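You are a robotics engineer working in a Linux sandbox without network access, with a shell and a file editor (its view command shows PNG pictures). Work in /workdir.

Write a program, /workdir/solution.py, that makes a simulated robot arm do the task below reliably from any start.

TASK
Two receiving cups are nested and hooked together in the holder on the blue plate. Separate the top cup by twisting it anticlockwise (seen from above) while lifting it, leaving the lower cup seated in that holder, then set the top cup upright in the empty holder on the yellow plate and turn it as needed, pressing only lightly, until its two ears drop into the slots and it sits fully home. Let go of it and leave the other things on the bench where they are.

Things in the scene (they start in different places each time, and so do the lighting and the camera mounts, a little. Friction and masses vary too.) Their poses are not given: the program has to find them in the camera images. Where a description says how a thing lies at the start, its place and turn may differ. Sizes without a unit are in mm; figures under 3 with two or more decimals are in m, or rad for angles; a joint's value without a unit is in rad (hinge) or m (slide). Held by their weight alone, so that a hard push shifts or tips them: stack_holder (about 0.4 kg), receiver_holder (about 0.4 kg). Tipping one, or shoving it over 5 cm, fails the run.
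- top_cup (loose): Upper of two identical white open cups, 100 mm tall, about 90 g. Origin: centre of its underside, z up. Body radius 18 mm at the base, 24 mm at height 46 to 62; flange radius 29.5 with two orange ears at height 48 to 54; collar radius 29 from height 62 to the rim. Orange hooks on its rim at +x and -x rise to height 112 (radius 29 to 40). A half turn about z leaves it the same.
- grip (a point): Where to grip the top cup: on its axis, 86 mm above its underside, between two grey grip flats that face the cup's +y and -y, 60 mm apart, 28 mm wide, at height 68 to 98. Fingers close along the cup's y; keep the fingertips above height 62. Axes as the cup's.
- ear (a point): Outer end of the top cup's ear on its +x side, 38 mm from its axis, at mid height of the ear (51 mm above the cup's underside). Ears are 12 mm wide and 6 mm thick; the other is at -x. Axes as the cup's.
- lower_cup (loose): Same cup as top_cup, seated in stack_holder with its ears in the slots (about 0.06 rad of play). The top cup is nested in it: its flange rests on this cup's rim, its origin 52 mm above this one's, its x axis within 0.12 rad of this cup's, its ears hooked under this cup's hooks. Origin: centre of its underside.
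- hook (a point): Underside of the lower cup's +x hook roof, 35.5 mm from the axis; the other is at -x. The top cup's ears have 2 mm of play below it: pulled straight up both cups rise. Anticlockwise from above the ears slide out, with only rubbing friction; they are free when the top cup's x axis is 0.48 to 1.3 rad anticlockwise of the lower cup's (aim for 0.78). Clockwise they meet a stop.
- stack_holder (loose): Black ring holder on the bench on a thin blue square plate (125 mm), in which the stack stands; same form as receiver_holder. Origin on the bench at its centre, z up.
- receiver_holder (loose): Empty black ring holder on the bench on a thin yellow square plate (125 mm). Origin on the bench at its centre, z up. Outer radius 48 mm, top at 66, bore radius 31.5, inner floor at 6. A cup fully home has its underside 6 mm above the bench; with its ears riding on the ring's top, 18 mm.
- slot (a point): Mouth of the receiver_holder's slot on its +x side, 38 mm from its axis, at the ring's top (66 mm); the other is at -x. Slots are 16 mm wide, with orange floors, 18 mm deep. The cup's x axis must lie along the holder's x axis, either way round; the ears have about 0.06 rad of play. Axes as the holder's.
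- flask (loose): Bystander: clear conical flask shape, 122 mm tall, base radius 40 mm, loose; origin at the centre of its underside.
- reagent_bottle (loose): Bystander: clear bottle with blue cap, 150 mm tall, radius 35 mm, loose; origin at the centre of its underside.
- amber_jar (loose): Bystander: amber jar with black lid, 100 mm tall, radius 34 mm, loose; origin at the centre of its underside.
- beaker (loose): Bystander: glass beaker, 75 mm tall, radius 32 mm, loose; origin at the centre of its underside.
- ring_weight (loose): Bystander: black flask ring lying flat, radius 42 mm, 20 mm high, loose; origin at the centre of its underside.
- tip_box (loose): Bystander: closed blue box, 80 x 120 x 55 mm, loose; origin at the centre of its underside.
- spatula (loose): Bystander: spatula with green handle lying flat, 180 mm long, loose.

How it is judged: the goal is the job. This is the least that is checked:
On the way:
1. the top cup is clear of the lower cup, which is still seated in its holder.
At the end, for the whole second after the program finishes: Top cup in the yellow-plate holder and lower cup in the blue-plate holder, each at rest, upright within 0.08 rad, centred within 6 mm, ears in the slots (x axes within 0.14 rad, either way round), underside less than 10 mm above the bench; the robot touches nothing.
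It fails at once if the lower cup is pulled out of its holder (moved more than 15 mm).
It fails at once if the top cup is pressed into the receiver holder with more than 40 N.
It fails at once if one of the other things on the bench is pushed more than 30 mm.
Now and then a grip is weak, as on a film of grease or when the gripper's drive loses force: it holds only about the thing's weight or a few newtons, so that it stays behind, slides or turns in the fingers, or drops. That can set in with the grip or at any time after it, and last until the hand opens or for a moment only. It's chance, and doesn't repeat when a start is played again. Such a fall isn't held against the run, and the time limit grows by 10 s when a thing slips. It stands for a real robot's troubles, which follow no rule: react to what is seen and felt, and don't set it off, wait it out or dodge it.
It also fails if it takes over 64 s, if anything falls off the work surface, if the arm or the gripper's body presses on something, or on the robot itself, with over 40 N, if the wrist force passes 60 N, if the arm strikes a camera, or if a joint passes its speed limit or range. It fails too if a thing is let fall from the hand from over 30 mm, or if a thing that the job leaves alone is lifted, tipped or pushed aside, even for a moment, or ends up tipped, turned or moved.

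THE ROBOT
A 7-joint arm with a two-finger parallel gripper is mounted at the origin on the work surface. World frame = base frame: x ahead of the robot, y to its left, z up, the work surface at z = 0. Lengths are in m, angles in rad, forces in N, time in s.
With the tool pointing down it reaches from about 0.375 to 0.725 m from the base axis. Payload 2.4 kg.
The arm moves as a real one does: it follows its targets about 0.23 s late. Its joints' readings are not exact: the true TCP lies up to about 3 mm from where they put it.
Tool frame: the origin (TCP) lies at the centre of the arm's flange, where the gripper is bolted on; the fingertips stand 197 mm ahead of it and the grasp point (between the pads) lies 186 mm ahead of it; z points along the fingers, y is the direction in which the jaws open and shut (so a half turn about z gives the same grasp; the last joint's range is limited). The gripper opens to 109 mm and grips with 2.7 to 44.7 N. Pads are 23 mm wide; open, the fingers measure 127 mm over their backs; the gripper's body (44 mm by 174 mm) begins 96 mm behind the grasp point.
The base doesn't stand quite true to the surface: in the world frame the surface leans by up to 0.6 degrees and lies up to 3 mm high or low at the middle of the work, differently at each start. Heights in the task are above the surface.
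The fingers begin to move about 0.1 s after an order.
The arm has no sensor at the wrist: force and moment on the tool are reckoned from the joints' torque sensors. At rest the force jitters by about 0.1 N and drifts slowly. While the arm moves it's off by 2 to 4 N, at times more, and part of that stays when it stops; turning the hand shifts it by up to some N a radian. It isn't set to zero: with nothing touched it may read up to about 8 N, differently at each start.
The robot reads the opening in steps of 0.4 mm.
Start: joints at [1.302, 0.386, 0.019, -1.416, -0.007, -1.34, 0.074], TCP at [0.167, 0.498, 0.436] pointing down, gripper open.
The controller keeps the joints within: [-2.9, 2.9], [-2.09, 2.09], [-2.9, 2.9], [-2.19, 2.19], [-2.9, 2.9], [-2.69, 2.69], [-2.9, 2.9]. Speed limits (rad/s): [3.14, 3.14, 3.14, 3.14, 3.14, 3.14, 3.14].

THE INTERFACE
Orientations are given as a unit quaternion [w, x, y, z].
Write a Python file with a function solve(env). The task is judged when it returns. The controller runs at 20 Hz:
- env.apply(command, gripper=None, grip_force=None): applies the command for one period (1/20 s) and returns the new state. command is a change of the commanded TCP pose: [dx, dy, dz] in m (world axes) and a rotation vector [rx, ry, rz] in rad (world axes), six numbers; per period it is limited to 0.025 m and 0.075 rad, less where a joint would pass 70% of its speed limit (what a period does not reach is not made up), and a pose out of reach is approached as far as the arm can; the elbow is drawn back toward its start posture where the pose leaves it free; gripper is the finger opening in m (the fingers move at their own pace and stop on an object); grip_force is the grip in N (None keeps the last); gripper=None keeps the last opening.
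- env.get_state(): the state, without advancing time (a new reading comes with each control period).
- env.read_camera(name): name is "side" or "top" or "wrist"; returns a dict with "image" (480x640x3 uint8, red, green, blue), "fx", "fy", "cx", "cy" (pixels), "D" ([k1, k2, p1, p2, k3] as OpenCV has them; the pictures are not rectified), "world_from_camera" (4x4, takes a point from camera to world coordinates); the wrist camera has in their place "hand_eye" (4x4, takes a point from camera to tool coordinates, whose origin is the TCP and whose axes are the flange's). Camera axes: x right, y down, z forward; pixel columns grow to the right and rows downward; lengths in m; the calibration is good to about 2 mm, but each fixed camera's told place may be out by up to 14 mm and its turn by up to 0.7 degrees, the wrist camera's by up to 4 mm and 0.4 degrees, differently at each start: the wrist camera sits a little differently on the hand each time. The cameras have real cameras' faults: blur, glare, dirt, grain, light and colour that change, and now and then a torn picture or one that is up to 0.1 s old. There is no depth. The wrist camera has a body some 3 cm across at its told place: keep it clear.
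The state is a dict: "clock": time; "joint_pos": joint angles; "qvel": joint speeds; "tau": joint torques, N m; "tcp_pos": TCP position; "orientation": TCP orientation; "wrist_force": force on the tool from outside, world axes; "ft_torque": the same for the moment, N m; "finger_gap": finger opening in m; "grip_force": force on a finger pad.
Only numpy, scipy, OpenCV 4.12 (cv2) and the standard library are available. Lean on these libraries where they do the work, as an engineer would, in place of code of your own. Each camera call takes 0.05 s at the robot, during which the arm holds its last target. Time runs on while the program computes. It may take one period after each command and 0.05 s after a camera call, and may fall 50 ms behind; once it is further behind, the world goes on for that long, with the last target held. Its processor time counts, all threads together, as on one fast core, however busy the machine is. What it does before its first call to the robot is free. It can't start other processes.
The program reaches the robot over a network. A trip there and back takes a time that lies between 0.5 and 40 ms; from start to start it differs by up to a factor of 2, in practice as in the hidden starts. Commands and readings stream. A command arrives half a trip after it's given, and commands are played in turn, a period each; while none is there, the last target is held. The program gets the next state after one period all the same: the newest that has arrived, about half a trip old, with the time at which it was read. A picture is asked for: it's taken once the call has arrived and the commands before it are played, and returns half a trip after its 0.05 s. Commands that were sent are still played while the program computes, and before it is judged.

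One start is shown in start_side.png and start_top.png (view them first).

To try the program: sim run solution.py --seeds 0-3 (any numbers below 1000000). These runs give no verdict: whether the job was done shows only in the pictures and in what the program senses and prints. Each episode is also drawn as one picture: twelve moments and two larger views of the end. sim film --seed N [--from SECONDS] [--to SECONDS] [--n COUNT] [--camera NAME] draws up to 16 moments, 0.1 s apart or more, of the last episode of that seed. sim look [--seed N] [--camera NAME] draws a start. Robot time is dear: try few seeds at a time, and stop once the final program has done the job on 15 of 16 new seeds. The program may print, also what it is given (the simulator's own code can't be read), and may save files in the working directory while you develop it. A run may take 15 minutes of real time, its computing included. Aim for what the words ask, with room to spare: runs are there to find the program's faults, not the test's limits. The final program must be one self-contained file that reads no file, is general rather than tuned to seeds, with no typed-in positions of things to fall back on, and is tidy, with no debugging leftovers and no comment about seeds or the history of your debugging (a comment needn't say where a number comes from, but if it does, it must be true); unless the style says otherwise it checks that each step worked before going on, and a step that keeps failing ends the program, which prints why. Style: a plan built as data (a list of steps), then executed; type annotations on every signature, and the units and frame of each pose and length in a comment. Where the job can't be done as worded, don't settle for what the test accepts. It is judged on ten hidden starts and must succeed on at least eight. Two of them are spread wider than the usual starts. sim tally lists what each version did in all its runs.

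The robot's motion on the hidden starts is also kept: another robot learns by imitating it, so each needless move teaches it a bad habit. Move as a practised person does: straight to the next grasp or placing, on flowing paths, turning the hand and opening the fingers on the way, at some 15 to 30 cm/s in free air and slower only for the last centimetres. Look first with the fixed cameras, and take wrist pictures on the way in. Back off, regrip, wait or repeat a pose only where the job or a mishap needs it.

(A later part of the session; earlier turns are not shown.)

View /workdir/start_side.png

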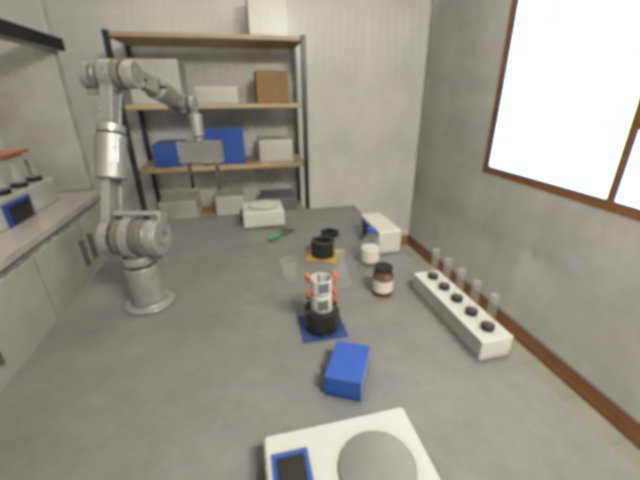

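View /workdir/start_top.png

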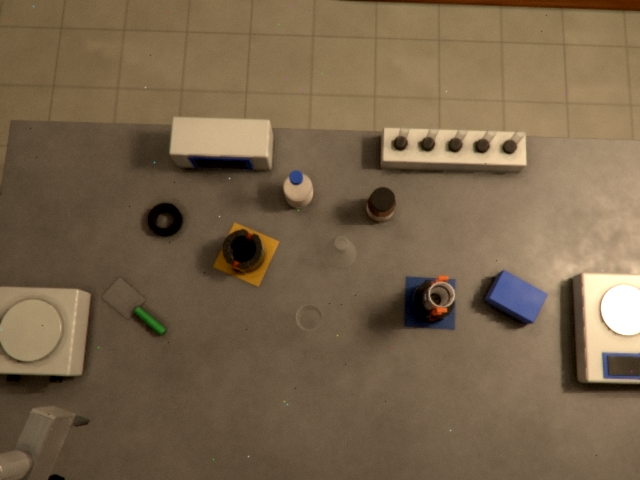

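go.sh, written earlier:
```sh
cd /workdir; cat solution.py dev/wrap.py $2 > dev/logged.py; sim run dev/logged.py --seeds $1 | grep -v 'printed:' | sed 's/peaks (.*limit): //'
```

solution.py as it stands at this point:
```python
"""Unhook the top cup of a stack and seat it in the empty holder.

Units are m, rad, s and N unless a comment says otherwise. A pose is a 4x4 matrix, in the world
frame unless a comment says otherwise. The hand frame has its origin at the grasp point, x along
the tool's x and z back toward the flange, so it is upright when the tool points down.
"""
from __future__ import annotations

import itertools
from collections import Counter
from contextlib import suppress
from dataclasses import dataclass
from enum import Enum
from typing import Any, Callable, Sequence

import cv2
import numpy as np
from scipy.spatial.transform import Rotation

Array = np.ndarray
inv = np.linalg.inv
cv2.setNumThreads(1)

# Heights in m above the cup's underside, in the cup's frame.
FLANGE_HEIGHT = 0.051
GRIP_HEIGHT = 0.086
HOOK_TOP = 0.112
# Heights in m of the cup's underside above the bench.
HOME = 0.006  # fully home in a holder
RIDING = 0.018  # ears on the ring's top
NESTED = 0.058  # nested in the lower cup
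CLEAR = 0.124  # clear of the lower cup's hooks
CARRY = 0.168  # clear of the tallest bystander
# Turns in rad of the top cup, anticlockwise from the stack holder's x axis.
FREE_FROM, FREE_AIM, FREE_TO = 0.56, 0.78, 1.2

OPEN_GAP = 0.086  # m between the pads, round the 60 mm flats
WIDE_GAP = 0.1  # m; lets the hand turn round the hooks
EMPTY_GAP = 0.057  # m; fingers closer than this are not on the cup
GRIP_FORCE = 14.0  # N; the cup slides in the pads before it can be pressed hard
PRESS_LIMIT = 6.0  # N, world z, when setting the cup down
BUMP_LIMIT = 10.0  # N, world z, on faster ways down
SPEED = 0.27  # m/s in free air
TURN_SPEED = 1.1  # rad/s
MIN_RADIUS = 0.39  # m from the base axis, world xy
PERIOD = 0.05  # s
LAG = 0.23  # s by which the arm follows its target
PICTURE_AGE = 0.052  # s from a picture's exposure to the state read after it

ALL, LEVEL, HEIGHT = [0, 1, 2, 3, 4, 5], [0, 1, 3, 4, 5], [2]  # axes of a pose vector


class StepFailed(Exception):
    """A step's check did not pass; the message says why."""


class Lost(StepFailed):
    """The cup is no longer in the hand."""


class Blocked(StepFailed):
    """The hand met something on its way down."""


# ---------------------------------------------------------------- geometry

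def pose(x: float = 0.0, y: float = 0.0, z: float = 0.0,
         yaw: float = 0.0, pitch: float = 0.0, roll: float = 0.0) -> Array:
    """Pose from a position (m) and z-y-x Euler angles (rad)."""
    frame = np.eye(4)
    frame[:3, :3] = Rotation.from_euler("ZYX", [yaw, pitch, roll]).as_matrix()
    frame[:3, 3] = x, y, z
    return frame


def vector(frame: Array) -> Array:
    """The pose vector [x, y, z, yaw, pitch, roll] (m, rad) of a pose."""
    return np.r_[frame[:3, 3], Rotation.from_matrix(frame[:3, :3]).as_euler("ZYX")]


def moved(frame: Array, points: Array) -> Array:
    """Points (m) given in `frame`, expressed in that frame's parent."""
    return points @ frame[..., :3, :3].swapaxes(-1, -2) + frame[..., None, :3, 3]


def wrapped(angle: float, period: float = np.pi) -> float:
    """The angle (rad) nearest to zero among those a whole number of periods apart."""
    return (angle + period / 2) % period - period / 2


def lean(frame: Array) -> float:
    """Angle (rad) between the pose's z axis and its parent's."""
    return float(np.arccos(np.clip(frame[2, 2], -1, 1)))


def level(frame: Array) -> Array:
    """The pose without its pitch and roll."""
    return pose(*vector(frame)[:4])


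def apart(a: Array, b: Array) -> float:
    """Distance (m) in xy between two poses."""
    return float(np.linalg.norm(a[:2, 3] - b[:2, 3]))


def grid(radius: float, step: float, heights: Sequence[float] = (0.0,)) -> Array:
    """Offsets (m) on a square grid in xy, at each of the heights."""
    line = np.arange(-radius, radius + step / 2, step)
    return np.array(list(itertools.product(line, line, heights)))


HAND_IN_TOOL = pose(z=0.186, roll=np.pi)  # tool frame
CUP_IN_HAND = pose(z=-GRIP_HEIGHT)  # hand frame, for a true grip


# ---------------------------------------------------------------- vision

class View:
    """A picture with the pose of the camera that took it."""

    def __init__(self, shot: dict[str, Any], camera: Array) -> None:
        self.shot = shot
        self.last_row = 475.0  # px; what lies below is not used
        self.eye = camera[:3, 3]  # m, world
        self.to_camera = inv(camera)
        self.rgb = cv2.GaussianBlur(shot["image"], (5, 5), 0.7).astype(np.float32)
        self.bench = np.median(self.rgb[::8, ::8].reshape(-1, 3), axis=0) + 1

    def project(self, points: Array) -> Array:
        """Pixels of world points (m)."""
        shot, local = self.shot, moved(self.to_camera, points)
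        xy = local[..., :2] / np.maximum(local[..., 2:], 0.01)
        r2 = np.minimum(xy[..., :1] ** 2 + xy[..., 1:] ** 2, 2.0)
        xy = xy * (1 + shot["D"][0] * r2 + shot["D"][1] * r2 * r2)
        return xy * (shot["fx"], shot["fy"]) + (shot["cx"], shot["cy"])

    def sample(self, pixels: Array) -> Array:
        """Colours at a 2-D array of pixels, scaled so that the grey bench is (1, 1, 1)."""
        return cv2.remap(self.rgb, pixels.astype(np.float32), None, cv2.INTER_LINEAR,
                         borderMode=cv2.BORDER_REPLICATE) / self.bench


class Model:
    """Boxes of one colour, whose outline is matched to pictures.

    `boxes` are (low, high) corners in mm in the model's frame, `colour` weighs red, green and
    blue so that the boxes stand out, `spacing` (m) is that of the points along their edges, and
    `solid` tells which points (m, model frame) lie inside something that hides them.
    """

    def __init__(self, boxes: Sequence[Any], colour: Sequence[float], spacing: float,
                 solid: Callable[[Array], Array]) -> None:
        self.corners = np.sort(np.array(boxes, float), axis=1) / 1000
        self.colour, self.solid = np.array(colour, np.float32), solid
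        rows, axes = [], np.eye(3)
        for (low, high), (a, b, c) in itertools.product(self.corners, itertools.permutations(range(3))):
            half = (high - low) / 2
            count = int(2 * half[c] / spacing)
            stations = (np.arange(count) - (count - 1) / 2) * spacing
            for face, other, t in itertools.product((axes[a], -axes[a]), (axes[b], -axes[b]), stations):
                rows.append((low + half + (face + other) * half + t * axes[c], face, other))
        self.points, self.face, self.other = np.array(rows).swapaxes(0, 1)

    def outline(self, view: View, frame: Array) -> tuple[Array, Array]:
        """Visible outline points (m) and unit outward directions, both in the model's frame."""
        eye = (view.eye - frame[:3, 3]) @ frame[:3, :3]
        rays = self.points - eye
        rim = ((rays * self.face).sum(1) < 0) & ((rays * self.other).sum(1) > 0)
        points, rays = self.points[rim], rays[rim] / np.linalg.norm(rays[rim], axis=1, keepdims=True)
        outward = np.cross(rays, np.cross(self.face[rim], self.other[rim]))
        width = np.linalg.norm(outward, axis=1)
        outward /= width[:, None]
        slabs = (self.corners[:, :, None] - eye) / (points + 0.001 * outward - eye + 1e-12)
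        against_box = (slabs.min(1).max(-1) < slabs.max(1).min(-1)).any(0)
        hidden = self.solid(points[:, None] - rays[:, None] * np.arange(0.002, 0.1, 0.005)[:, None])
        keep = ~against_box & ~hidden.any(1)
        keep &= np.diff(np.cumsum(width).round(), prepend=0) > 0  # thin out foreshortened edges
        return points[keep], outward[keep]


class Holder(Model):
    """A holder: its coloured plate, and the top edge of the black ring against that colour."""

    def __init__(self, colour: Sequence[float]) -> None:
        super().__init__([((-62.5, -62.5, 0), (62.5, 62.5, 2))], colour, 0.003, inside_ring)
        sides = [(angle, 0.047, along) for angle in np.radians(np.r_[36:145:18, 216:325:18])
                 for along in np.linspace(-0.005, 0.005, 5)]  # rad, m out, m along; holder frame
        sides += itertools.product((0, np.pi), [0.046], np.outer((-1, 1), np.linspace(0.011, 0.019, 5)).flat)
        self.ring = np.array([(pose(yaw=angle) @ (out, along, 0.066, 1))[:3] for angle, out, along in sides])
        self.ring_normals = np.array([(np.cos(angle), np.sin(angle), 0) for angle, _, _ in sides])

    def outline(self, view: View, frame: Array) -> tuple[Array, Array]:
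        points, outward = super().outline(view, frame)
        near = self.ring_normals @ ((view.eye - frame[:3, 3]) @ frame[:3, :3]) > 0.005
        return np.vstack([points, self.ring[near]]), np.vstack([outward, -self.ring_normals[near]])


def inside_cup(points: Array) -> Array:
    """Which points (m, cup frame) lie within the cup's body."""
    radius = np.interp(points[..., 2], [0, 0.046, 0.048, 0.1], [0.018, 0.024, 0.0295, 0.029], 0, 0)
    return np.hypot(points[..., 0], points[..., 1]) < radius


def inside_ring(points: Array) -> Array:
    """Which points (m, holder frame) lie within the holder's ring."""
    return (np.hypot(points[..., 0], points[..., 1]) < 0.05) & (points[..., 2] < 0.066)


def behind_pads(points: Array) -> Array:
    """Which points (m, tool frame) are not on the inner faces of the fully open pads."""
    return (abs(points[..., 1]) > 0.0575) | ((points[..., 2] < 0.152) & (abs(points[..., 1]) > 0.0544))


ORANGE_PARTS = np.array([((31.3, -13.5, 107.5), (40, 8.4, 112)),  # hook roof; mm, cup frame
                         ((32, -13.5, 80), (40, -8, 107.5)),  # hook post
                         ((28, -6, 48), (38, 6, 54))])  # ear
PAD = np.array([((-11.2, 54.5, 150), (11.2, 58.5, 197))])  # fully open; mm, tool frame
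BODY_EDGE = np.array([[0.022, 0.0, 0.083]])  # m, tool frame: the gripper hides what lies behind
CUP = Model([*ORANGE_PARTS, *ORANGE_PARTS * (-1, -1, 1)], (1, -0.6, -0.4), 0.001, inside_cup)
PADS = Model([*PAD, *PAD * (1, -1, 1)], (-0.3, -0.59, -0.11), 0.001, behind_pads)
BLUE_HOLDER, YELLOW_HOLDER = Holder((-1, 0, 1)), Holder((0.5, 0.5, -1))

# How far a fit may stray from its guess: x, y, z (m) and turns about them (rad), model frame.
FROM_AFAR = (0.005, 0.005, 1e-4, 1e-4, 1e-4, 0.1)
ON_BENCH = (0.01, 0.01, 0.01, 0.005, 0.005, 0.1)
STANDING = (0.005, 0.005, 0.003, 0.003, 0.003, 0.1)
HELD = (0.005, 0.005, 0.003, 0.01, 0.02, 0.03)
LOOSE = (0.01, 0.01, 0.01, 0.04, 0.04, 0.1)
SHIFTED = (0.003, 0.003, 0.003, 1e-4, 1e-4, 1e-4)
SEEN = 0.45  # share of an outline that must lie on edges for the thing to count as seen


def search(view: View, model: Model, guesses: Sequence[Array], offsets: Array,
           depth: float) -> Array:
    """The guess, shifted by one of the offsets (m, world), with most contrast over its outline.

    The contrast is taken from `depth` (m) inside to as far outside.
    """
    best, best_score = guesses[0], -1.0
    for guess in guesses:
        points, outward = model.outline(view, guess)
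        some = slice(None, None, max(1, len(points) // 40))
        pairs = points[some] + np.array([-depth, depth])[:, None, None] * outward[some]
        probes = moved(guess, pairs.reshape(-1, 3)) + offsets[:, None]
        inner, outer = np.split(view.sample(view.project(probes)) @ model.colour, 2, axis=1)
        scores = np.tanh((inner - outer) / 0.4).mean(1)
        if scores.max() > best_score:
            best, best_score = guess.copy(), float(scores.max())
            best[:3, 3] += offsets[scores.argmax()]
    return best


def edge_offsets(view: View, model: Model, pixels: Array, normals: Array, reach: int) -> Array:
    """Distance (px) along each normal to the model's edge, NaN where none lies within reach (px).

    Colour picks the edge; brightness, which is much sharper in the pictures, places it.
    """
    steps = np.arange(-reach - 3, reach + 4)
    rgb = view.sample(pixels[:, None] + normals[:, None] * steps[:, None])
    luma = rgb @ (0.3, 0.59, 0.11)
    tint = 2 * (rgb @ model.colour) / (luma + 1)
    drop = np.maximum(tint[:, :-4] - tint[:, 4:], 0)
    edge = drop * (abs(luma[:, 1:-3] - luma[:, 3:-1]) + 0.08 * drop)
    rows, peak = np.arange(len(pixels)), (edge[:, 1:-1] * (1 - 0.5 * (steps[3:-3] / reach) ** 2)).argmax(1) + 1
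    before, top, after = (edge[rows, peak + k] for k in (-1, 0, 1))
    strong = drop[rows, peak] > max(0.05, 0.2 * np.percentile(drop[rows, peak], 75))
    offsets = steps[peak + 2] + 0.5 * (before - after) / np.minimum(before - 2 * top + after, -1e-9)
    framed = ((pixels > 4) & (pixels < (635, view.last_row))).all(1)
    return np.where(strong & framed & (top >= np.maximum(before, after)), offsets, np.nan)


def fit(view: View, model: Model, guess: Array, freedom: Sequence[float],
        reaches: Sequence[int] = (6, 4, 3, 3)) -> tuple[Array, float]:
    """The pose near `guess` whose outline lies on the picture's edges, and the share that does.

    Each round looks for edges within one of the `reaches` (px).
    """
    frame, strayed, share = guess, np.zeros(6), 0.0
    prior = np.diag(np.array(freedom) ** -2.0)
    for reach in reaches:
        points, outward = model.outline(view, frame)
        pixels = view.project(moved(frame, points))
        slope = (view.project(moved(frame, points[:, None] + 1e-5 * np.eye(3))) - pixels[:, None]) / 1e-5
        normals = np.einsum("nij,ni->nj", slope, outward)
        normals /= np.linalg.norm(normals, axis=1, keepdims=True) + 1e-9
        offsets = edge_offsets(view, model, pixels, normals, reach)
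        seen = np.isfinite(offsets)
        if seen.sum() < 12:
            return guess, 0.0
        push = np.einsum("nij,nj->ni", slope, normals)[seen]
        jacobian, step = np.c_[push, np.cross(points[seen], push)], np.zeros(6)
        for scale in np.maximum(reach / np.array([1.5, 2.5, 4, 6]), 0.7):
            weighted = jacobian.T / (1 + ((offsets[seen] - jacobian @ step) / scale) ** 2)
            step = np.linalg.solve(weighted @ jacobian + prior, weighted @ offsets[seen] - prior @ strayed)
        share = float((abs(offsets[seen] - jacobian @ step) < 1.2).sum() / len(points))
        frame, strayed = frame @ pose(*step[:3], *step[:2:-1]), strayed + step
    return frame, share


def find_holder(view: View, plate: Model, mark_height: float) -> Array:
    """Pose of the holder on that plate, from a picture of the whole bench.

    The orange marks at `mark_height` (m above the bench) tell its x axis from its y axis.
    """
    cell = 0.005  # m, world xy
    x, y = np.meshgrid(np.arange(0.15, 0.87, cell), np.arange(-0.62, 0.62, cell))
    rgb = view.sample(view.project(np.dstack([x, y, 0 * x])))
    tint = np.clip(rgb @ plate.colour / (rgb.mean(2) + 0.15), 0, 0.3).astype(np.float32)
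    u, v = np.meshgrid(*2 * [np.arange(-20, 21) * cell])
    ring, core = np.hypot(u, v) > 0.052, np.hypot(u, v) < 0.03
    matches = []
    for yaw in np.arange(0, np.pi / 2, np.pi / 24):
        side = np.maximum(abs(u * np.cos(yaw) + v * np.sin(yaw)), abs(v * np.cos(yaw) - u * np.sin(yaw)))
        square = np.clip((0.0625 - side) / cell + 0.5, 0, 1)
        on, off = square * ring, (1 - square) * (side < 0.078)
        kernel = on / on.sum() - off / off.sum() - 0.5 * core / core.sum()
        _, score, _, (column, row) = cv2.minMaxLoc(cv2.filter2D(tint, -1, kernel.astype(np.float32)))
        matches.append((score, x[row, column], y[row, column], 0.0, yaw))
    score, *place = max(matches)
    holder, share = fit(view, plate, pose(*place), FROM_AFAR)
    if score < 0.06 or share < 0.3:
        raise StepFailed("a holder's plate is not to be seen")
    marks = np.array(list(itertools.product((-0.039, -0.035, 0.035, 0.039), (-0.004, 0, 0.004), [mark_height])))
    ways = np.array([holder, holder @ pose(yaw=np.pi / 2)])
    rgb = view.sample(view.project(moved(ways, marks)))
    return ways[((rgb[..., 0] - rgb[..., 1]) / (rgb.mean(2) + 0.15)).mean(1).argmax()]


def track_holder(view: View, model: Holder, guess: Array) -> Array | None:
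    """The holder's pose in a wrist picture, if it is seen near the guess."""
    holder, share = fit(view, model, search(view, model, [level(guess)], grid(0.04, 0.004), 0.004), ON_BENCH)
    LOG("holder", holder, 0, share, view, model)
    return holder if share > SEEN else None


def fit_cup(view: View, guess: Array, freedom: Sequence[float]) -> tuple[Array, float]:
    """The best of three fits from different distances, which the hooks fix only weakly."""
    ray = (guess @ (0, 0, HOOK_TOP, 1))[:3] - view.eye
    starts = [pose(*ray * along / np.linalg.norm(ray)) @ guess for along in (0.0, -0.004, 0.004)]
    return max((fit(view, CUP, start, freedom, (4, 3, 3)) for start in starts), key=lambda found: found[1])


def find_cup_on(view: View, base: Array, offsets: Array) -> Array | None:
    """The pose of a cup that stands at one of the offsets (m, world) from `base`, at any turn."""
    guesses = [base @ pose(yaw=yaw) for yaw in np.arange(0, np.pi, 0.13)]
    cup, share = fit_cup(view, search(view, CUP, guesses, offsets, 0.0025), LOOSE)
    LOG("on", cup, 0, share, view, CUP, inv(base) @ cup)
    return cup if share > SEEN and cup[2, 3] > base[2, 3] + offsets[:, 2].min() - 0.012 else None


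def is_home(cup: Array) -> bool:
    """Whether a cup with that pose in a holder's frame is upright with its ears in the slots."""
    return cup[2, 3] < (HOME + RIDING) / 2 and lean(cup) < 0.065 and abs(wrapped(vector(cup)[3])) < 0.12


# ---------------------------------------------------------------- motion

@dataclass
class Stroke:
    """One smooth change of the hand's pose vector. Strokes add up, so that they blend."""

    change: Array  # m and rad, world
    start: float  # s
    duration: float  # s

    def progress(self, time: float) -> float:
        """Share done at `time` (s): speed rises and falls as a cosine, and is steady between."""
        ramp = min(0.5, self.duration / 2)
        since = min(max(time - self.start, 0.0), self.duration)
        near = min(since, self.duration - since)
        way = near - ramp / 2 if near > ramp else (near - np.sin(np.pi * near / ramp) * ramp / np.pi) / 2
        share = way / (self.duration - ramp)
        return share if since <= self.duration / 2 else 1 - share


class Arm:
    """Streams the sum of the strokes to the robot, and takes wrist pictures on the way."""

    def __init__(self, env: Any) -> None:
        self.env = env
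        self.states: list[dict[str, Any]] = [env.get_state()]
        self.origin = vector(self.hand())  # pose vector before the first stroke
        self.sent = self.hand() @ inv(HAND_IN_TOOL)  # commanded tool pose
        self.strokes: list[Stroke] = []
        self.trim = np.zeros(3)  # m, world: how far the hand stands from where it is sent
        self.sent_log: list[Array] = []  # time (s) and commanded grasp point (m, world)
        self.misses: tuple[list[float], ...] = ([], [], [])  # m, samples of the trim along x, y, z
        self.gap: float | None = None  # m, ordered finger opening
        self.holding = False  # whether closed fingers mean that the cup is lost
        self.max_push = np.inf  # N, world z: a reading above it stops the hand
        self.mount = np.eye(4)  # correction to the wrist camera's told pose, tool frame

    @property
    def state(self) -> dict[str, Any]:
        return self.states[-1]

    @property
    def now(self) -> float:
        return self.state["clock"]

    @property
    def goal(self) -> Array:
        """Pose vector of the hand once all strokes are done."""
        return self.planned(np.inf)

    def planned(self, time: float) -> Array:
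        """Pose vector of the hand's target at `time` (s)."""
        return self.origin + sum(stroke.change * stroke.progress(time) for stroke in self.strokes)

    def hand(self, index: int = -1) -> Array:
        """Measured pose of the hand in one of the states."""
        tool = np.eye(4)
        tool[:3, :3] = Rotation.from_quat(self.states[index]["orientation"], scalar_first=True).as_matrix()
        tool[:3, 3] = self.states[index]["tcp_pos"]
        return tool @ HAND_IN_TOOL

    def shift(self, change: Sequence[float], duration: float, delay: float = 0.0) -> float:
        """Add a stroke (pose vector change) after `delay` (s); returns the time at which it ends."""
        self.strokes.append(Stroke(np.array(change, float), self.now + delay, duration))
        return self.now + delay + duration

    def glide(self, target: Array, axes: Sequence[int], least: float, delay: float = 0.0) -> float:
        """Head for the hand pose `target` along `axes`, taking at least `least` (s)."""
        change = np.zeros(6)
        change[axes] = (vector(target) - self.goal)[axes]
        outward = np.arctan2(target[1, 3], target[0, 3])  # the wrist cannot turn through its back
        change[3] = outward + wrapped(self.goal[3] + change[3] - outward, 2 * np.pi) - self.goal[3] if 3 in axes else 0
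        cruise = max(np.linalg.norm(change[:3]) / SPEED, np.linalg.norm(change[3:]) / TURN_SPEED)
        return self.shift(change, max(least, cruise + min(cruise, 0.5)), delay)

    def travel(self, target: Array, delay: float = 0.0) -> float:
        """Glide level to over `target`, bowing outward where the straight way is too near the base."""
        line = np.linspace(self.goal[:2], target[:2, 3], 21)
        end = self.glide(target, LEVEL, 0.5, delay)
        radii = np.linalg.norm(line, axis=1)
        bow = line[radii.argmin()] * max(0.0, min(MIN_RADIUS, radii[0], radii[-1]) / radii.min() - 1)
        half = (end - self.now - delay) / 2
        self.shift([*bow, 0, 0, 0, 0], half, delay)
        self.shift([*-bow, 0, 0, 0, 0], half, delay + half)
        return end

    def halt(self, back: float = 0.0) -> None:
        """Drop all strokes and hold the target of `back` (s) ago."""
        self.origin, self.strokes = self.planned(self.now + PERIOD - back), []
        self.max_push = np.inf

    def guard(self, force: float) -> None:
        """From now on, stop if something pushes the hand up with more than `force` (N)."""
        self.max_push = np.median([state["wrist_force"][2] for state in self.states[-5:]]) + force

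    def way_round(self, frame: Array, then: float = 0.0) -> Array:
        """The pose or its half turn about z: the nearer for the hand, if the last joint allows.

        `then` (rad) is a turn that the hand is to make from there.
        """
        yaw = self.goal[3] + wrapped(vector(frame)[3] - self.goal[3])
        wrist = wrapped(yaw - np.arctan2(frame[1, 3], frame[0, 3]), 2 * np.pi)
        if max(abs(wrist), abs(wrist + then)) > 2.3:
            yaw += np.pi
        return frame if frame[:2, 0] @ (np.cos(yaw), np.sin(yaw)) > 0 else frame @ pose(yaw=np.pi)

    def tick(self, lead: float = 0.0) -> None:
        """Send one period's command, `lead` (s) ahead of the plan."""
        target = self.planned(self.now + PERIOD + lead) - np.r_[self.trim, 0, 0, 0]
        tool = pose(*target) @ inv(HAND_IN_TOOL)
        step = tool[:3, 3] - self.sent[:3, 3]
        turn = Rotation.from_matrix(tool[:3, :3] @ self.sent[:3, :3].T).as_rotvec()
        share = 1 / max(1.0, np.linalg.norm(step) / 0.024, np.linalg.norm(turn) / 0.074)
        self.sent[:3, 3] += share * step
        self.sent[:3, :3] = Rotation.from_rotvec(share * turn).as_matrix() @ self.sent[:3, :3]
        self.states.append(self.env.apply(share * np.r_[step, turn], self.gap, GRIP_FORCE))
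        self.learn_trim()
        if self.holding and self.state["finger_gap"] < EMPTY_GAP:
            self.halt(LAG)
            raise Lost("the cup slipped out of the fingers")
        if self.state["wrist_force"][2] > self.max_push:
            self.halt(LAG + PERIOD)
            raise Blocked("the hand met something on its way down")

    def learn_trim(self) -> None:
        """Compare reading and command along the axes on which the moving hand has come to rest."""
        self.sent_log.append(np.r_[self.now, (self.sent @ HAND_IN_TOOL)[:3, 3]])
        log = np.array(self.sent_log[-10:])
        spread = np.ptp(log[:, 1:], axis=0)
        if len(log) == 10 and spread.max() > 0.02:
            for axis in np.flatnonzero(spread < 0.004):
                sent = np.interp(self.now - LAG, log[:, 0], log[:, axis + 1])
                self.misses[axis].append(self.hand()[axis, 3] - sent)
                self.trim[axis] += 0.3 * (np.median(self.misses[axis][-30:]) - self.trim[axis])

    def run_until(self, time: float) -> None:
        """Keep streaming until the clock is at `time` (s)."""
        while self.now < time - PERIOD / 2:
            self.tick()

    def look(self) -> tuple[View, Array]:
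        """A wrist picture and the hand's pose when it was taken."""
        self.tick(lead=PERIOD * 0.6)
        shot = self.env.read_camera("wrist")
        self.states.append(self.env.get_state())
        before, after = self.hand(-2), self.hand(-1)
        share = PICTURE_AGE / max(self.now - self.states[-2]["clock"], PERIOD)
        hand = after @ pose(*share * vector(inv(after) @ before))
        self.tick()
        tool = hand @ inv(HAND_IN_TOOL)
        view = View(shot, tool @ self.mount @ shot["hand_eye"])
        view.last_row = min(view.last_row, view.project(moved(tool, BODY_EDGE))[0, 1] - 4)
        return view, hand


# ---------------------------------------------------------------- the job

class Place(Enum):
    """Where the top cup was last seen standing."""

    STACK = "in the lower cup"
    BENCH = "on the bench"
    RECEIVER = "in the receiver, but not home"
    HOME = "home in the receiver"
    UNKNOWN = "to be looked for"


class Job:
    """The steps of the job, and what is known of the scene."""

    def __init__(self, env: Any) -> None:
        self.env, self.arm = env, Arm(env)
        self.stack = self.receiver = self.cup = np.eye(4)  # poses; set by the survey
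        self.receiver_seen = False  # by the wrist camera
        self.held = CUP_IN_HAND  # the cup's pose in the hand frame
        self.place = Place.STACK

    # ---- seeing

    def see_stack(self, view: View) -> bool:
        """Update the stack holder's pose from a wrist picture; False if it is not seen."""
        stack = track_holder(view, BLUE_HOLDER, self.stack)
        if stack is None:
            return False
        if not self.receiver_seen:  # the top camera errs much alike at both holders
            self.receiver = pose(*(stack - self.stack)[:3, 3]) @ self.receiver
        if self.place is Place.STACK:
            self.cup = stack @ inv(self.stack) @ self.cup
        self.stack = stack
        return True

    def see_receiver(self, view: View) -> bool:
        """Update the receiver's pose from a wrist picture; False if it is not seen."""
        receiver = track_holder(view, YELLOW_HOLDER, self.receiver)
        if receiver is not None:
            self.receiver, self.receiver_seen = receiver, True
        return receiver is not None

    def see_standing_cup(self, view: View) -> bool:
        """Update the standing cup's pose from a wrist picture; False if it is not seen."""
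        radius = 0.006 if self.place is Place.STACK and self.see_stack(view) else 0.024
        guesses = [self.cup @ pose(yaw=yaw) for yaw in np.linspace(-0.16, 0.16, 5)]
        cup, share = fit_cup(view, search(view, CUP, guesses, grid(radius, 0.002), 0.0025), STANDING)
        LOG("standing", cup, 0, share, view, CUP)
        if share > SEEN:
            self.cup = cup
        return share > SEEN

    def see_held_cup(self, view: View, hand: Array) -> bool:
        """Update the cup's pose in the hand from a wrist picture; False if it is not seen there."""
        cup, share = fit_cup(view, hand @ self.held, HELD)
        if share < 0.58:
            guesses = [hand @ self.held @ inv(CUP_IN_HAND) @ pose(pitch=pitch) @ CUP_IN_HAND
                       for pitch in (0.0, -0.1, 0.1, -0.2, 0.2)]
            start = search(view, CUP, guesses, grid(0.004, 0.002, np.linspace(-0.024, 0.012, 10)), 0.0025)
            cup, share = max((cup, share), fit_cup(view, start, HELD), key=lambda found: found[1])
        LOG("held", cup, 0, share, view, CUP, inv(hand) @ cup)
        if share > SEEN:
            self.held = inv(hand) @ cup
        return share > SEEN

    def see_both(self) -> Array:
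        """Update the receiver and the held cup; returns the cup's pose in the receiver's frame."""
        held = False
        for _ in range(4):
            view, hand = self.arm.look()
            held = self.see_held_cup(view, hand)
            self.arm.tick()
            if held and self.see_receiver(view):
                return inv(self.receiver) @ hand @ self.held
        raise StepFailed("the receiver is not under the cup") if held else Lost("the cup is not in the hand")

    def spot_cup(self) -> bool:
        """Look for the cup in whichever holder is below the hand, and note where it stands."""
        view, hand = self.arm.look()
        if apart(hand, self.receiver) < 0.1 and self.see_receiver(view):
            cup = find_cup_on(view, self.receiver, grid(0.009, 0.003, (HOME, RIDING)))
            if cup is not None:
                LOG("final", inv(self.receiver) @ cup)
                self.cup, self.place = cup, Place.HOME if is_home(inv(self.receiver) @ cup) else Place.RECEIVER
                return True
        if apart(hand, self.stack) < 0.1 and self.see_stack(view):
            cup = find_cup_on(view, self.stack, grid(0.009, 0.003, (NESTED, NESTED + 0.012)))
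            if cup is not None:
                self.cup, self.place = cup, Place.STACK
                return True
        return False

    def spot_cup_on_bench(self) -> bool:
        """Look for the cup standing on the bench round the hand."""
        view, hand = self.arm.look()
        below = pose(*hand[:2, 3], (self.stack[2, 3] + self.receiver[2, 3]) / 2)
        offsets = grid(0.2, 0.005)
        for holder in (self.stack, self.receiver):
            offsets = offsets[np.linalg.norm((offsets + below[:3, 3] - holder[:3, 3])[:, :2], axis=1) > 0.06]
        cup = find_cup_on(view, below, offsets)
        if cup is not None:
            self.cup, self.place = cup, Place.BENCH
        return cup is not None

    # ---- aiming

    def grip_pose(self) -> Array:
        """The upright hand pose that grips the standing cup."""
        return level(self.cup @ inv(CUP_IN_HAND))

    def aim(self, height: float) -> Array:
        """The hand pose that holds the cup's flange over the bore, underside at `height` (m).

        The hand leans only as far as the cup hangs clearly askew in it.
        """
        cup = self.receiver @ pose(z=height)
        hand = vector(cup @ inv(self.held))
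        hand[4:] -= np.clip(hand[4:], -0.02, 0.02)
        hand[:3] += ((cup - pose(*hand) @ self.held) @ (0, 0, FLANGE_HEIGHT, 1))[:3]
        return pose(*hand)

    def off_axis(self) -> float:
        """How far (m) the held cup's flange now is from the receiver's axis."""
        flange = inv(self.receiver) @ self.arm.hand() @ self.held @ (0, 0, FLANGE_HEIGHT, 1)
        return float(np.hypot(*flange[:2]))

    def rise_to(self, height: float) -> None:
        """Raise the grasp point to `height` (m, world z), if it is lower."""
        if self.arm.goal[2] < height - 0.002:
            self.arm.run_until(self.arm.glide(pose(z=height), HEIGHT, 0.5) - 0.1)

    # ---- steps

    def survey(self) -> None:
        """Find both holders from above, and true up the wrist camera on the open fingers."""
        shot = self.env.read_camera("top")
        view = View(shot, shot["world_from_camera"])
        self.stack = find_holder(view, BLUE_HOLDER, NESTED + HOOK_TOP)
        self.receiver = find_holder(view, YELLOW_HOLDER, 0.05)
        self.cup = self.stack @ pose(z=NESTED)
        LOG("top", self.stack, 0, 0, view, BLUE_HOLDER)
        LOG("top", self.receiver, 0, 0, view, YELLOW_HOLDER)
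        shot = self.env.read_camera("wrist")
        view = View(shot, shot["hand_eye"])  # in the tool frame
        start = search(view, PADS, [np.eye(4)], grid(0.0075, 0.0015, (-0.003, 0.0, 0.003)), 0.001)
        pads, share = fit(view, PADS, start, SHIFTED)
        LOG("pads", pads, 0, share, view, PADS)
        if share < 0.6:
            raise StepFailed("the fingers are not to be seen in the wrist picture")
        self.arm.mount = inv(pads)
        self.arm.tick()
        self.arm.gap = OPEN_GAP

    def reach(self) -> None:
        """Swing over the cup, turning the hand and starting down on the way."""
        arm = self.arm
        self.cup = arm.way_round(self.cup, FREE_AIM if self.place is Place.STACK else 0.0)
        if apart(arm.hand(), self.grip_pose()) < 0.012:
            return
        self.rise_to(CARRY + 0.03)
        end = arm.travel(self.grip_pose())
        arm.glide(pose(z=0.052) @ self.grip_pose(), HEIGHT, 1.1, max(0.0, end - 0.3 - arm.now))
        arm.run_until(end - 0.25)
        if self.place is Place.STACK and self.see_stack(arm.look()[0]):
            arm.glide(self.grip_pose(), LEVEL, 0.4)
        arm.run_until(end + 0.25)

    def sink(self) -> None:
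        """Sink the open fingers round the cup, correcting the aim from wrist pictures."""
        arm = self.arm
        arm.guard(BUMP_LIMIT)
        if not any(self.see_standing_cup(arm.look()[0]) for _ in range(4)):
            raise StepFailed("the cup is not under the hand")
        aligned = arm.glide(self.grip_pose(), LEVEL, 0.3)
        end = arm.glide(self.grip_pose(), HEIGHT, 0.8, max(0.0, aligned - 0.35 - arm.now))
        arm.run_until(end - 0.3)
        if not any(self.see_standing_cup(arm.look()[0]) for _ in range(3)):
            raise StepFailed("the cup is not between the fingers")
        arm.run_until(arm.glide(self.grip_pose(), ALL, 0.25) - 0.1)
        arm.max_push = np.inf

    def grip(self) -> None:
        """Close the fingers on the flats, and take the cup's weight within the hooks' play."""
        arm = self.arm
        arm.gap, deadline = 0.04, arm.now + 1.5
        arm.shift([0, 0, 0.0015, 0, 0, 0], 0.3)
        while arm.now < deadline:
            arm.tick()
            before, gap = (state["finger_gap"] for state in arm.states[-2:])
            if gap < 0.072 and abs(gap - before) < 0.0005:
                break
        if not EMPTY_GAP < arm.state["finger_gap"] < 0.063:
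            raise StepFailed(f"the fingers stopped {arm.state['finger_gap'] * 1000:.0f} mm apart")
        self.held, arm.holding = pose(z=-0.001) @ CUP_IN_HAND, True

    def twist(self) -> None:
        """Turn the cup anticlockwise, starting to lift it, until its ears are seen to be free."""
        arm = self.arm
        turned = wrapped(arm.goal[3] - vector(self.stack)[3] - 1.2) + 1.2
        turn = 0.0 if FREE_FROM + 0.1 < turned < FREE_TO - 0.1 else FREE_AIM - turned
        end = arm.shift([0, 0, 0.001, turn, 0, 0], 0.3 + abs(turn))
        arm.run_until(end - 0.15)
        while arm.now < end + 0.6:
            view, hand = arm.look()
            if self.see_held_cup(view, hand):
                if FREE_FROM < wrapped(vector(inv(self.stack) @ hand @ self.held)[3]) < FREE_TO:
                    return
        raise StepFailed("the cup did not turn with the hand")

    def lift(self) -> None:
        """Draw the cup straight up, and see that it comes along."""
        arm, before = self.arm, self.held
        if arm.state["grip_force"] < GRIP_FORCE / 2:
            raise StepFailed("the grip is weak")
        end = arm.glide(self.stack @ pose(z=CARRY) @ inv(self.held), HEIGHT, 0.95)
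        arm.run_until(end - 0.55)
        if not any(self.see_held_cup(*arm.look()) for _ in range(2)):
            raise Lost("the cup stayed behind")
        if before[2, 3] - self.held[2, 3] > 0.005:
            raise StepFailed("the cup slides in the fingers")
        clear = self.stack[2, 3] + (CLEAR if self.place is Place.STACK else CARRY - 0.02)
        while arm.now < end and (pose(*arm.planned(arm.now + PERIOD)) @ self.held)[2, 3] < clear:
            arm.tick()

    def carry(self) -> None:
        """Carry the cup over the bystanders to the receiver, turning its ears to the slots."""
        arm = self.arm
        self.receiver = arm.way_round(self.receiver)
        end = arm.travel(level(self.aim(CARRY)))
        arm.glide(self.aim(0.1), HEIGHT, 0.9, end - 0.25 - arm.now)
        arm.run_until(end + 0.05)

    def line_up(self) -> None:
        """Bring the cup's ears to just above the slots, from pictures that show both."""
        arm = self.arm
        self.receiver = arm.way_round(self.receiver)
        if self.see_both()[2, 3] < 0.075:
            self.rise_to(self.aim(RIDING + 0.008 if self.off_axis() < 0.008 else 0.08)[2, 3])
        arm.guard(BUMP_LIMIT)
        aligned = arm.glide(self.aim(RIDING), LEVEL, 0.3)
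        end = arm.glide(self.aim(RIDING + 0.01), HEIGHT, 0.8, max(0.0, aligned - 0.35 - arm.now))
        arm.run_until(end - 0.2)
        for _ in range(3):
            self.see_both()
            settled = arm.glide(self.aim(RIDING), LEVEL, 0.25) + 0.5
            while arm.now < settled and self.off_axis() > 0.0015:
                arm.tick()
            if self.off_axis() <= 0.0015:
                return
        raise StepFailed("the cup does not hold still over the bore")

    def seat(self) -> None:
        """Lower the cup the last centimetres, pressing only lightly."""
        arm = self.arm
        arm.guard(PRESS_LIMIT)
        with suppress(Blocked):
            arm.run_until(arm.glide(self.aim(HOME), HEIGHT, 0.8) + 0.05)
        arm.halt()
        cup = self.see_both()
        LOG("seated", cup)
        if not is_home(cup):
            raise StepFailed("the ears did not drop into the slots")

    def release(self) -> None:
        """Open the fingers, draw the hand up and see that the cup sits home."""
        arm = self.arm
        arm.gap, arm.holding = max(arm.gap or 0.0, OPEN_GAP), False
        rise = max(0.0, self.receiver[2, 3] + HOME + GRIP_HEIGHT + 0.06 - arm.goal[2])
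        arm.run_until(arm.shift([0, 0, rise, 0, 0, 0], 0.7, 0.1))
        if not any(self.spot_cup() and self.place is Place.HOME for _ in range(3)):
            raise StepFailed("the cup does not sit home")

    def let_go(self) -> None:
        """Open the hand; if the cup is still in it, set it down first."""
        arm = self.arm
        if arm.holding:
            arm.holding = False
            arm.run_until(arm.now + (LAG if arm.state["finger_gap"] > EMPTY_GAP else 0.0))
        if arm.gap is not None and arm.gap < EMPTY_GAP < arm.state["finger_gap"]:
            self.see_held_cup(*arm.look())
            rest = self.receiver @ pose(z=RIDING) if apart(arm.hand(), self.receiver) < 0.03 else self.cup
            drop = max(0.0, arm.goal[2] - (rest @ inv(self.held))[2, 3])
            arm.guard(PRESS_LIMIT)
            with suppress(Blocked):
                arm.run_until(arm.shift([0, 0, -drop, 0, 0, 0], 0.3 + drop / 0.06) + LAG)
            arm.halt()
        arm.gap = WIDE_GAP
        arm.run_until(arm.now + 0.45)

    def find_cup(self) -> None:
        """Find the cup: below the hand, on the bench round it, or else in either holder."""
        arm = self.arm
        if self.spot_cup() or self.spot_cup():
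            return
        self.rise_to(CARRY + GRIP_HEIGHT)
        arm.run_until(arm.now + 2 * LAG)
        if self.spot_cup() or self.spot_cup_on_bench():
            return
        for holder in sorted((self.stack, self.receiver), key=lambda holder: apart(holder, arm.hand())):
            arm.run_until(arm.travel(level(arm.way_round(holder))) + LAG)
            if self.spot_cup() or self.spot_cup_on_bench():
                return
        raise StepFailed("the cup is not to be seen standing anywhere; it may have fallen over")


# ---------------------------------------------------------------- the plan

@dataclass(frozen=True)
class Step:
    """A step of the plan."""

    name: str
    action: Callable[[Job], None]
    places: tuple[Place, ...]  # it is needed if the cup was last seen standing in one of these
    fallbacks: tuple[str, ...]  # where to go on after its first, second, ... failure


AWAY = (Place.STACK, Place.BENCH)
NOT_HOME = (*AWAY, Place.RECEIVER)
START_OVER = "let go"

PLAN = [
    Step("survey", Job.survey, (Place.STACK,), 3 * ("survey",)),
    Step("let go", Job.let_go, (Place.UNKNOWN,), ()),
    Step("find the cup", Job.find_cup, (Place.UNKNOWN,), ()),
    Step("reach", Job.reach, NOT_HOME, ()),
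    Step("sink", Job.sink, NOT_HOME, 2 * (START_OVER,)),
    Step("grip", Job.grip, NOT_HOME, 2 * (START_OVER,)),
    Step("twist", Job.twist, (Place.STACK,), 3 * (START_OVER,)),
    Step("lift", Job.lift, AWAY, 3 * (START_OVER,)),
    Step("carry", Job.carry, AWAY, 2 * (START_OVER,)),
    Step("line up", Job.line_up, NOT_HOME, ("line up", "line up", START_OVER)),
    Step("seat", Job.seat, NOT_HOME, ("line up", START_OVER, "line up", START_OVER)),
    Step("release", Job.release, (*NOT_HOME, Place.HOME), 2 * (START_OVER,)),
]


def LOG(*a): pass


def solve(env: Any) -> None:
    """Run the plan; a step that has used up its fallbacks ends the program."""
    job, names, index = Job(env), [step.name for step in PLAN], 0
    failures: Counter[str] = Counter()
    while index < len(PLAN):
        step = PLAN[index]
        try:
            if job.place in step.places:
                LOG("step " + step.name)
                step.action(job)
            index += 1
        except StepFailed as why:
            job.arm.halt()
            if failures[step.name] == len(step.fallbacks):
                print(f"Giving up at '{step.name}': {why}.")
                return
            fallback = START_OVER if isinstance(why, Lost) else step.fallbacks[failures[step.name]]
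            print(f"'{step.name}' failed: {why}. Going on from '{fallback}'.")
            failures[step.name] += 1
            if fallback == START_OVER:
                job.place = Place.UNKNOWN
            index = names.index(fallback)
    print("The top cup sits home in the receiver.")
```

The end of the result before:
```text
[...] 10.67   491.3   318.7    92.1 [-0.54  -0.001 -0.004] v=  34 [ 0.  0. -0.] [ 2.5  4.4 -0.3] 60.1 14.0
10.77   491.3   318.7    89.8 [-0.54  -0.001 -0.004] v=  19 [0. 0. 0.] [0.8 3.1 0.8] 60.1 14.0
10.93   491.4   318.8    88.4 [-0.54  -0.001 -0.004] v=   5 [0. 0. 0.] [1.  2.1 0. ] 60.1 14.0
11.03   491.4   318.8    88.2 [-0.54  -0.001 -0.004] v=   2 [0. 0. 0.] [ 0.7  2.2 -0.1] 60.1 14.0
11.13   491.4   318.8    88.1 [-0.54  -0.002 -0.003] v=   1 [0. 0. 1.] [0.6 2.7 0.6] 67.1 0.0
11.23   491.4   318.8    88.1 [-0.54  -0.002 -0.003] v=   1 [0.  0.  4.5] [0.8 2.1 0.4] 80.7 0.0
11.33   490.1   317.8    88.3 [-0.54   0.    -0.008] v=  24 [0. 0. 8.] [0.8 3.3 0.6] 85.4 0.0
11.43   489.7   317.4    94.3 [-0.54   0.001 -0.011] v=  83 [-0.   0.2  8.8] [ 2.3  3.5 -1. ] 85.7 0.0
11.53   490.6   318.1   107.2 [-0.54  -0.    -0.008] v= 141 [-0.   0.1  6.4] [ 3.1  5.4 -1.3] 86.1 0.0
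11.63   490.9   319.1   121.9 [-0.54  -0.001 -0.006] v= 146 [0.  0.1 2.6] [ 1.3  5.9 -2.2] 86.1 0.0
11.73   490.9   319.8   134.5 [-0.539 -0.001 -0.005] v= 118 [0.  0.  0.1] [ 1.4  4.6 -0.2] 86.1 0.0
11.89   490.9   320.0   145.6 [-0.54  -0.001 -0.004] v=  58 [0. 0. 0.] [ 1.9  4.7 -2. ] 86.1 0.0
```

```bash
cd /workdir; python3 - <<'E'
s=open('solution.py').read()
def rep(a,b):
    global s
    assert s.count(a)==1,(s.count(a),a); s=s.replace(a,b)
rep('''        arm.run_until(end - 0.3)
        if not any(self.see_standing_cup(arm.look()[0]) for _ in range(3)):
            raise StepFailed("the cup is not between the fingers")
''','''        arm.run_until(end - 0.3)
        first = self.cup
        if not any(self.see_standing_cup(arm.look()[0]) for _ in range(3)):
            raise StepFailed("the cup is not between the fingers")
        self.cup = no_lower(self.cup, first)
''')
rep('''        for _ in range(3):
            self.see_both()
''','''        first = self.receiver
        for _ in range(3):
            self.see_both()
            self.receiver = no_lower(self.receiver, first)
''')
rep('''def is_home(''','''def no_lower(seen: Array, earlier: Array) -> Array:
    """A pose seen on the way down, lifted to the earlier one: a late picture shows things too low."""
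    return pose(z=max(0.0, earlier[2, 3] - 0.001 - seen[2, 3])) @ seen


def is_home(''')
rep("arm.glide(self.aim(HOME), HEIGHT, 0.8) + 0.05","arm.glide(self.aim(HOME + 0.001), HEIGHT, 0.75) + 0.05")
rep("self.aim(RIDING + 0.01), HEIGHT","self.aim(RIDING + 0.009), HEIGHT")
open('solution.py','w').write(s)
E
cat > dev/inj_base.py <<'E'
def _mk(step,delay,dur,gap=.0625,fake=True):
    st={'t0':None,'done':False}
    def hook(s,c,g,f):
        if st['t0'] is None:
            e=[x for x in _L if x['tag']=='step '+step]
            if e: st['t0']=e[0]['t']+delay
        s.fake=False
        if st['t0'] is not None and not st['done'] and s.t>=st['t0']:
            if g>.06 or s.t>st['t0']+dur: st['done']=True
            else: g=gap; s.fake=fake
        return c,g,f
    return hook
_oa=_Env.apply
def _ap(s,c,g=None,f=None):
    st=_oa(s,c,g,f)
    if s.fake: st=dict(st,grip_force=14.,finger_gap=.060)
    return st
_Env.apply=_ap
E
mk(){ cat dev/inj_base.py > dev/inj.py; echo "_HOOK=_mk($2)" >> dev/inj.py; echo "### $2"; bash dev/go.sh $1 dev/inj.py | grep -v -E 'drawn|^1 run'; }
mk 20 "'lift',0.,9"; mk 21 "'twist',0.0,9,.078"; mk 22 "'line up',0.55,.3"; mk 23 "'carry',0.7,.3"
```

```text
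### 'lift',0.,9
seed 20: ran (18.57 s, 0.12 s of it while the program computed)
  {'wrist_N': 1.69, 'joint_speed': 0.34}
    'lift' failed: the cup slides in the fingers. Going on from 'let go'.
    The top cup sits home in the receiver.
    run 25 t 17.3 final [1.203, 2.779, 3.128, 0.0, -0.036, 0.014]
### 'twist',0.0,9,.078
seed 21: ran (18.02 s, 0.27 s of it while the program computed)
  {'wrist_N': 2.69, 'joint_speed': 0.35}
    'twist' failed: the cup did not turn with the hand. Going on from 'let go'.
    The top cup sits home in the receiver.
    run 26 t 16.7 final [-0.502, -0.676, 4.298, 3.137, 0.003, 0.006]
### 'line up',0.55,.3
seed 22: ran (16.89 s, 0.22 s of it while the program computed)
  {'wrist_N': 6.76, 'joint_speed': 0.35}
    'line up' failed: the cup slipped out of the fingers. Going on from 'let go'.
    'grip' failed: the fingers stopped 64 mm apart. Going on from 'let go'.
    The top cup sits home in the receiver.
    run 27 t 15.5 final [0.225, 0.506, 4.167, -0.012, -0.011, 0.009]
### 'carry',0.7,.3
seed 23: ran (15.29 s, 2.88 s of it while the program computed)
  {'wrist_N': 6.85, 'joint_speed': 0.45}
    'carry' failed: the cup slipped out of the fingers. Going on from 'let go'.
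    Giving up at 'find the cup': the cup is not to be seen standing anywhere; it may have fallen over.
    run 28 t 13.3 final None
```

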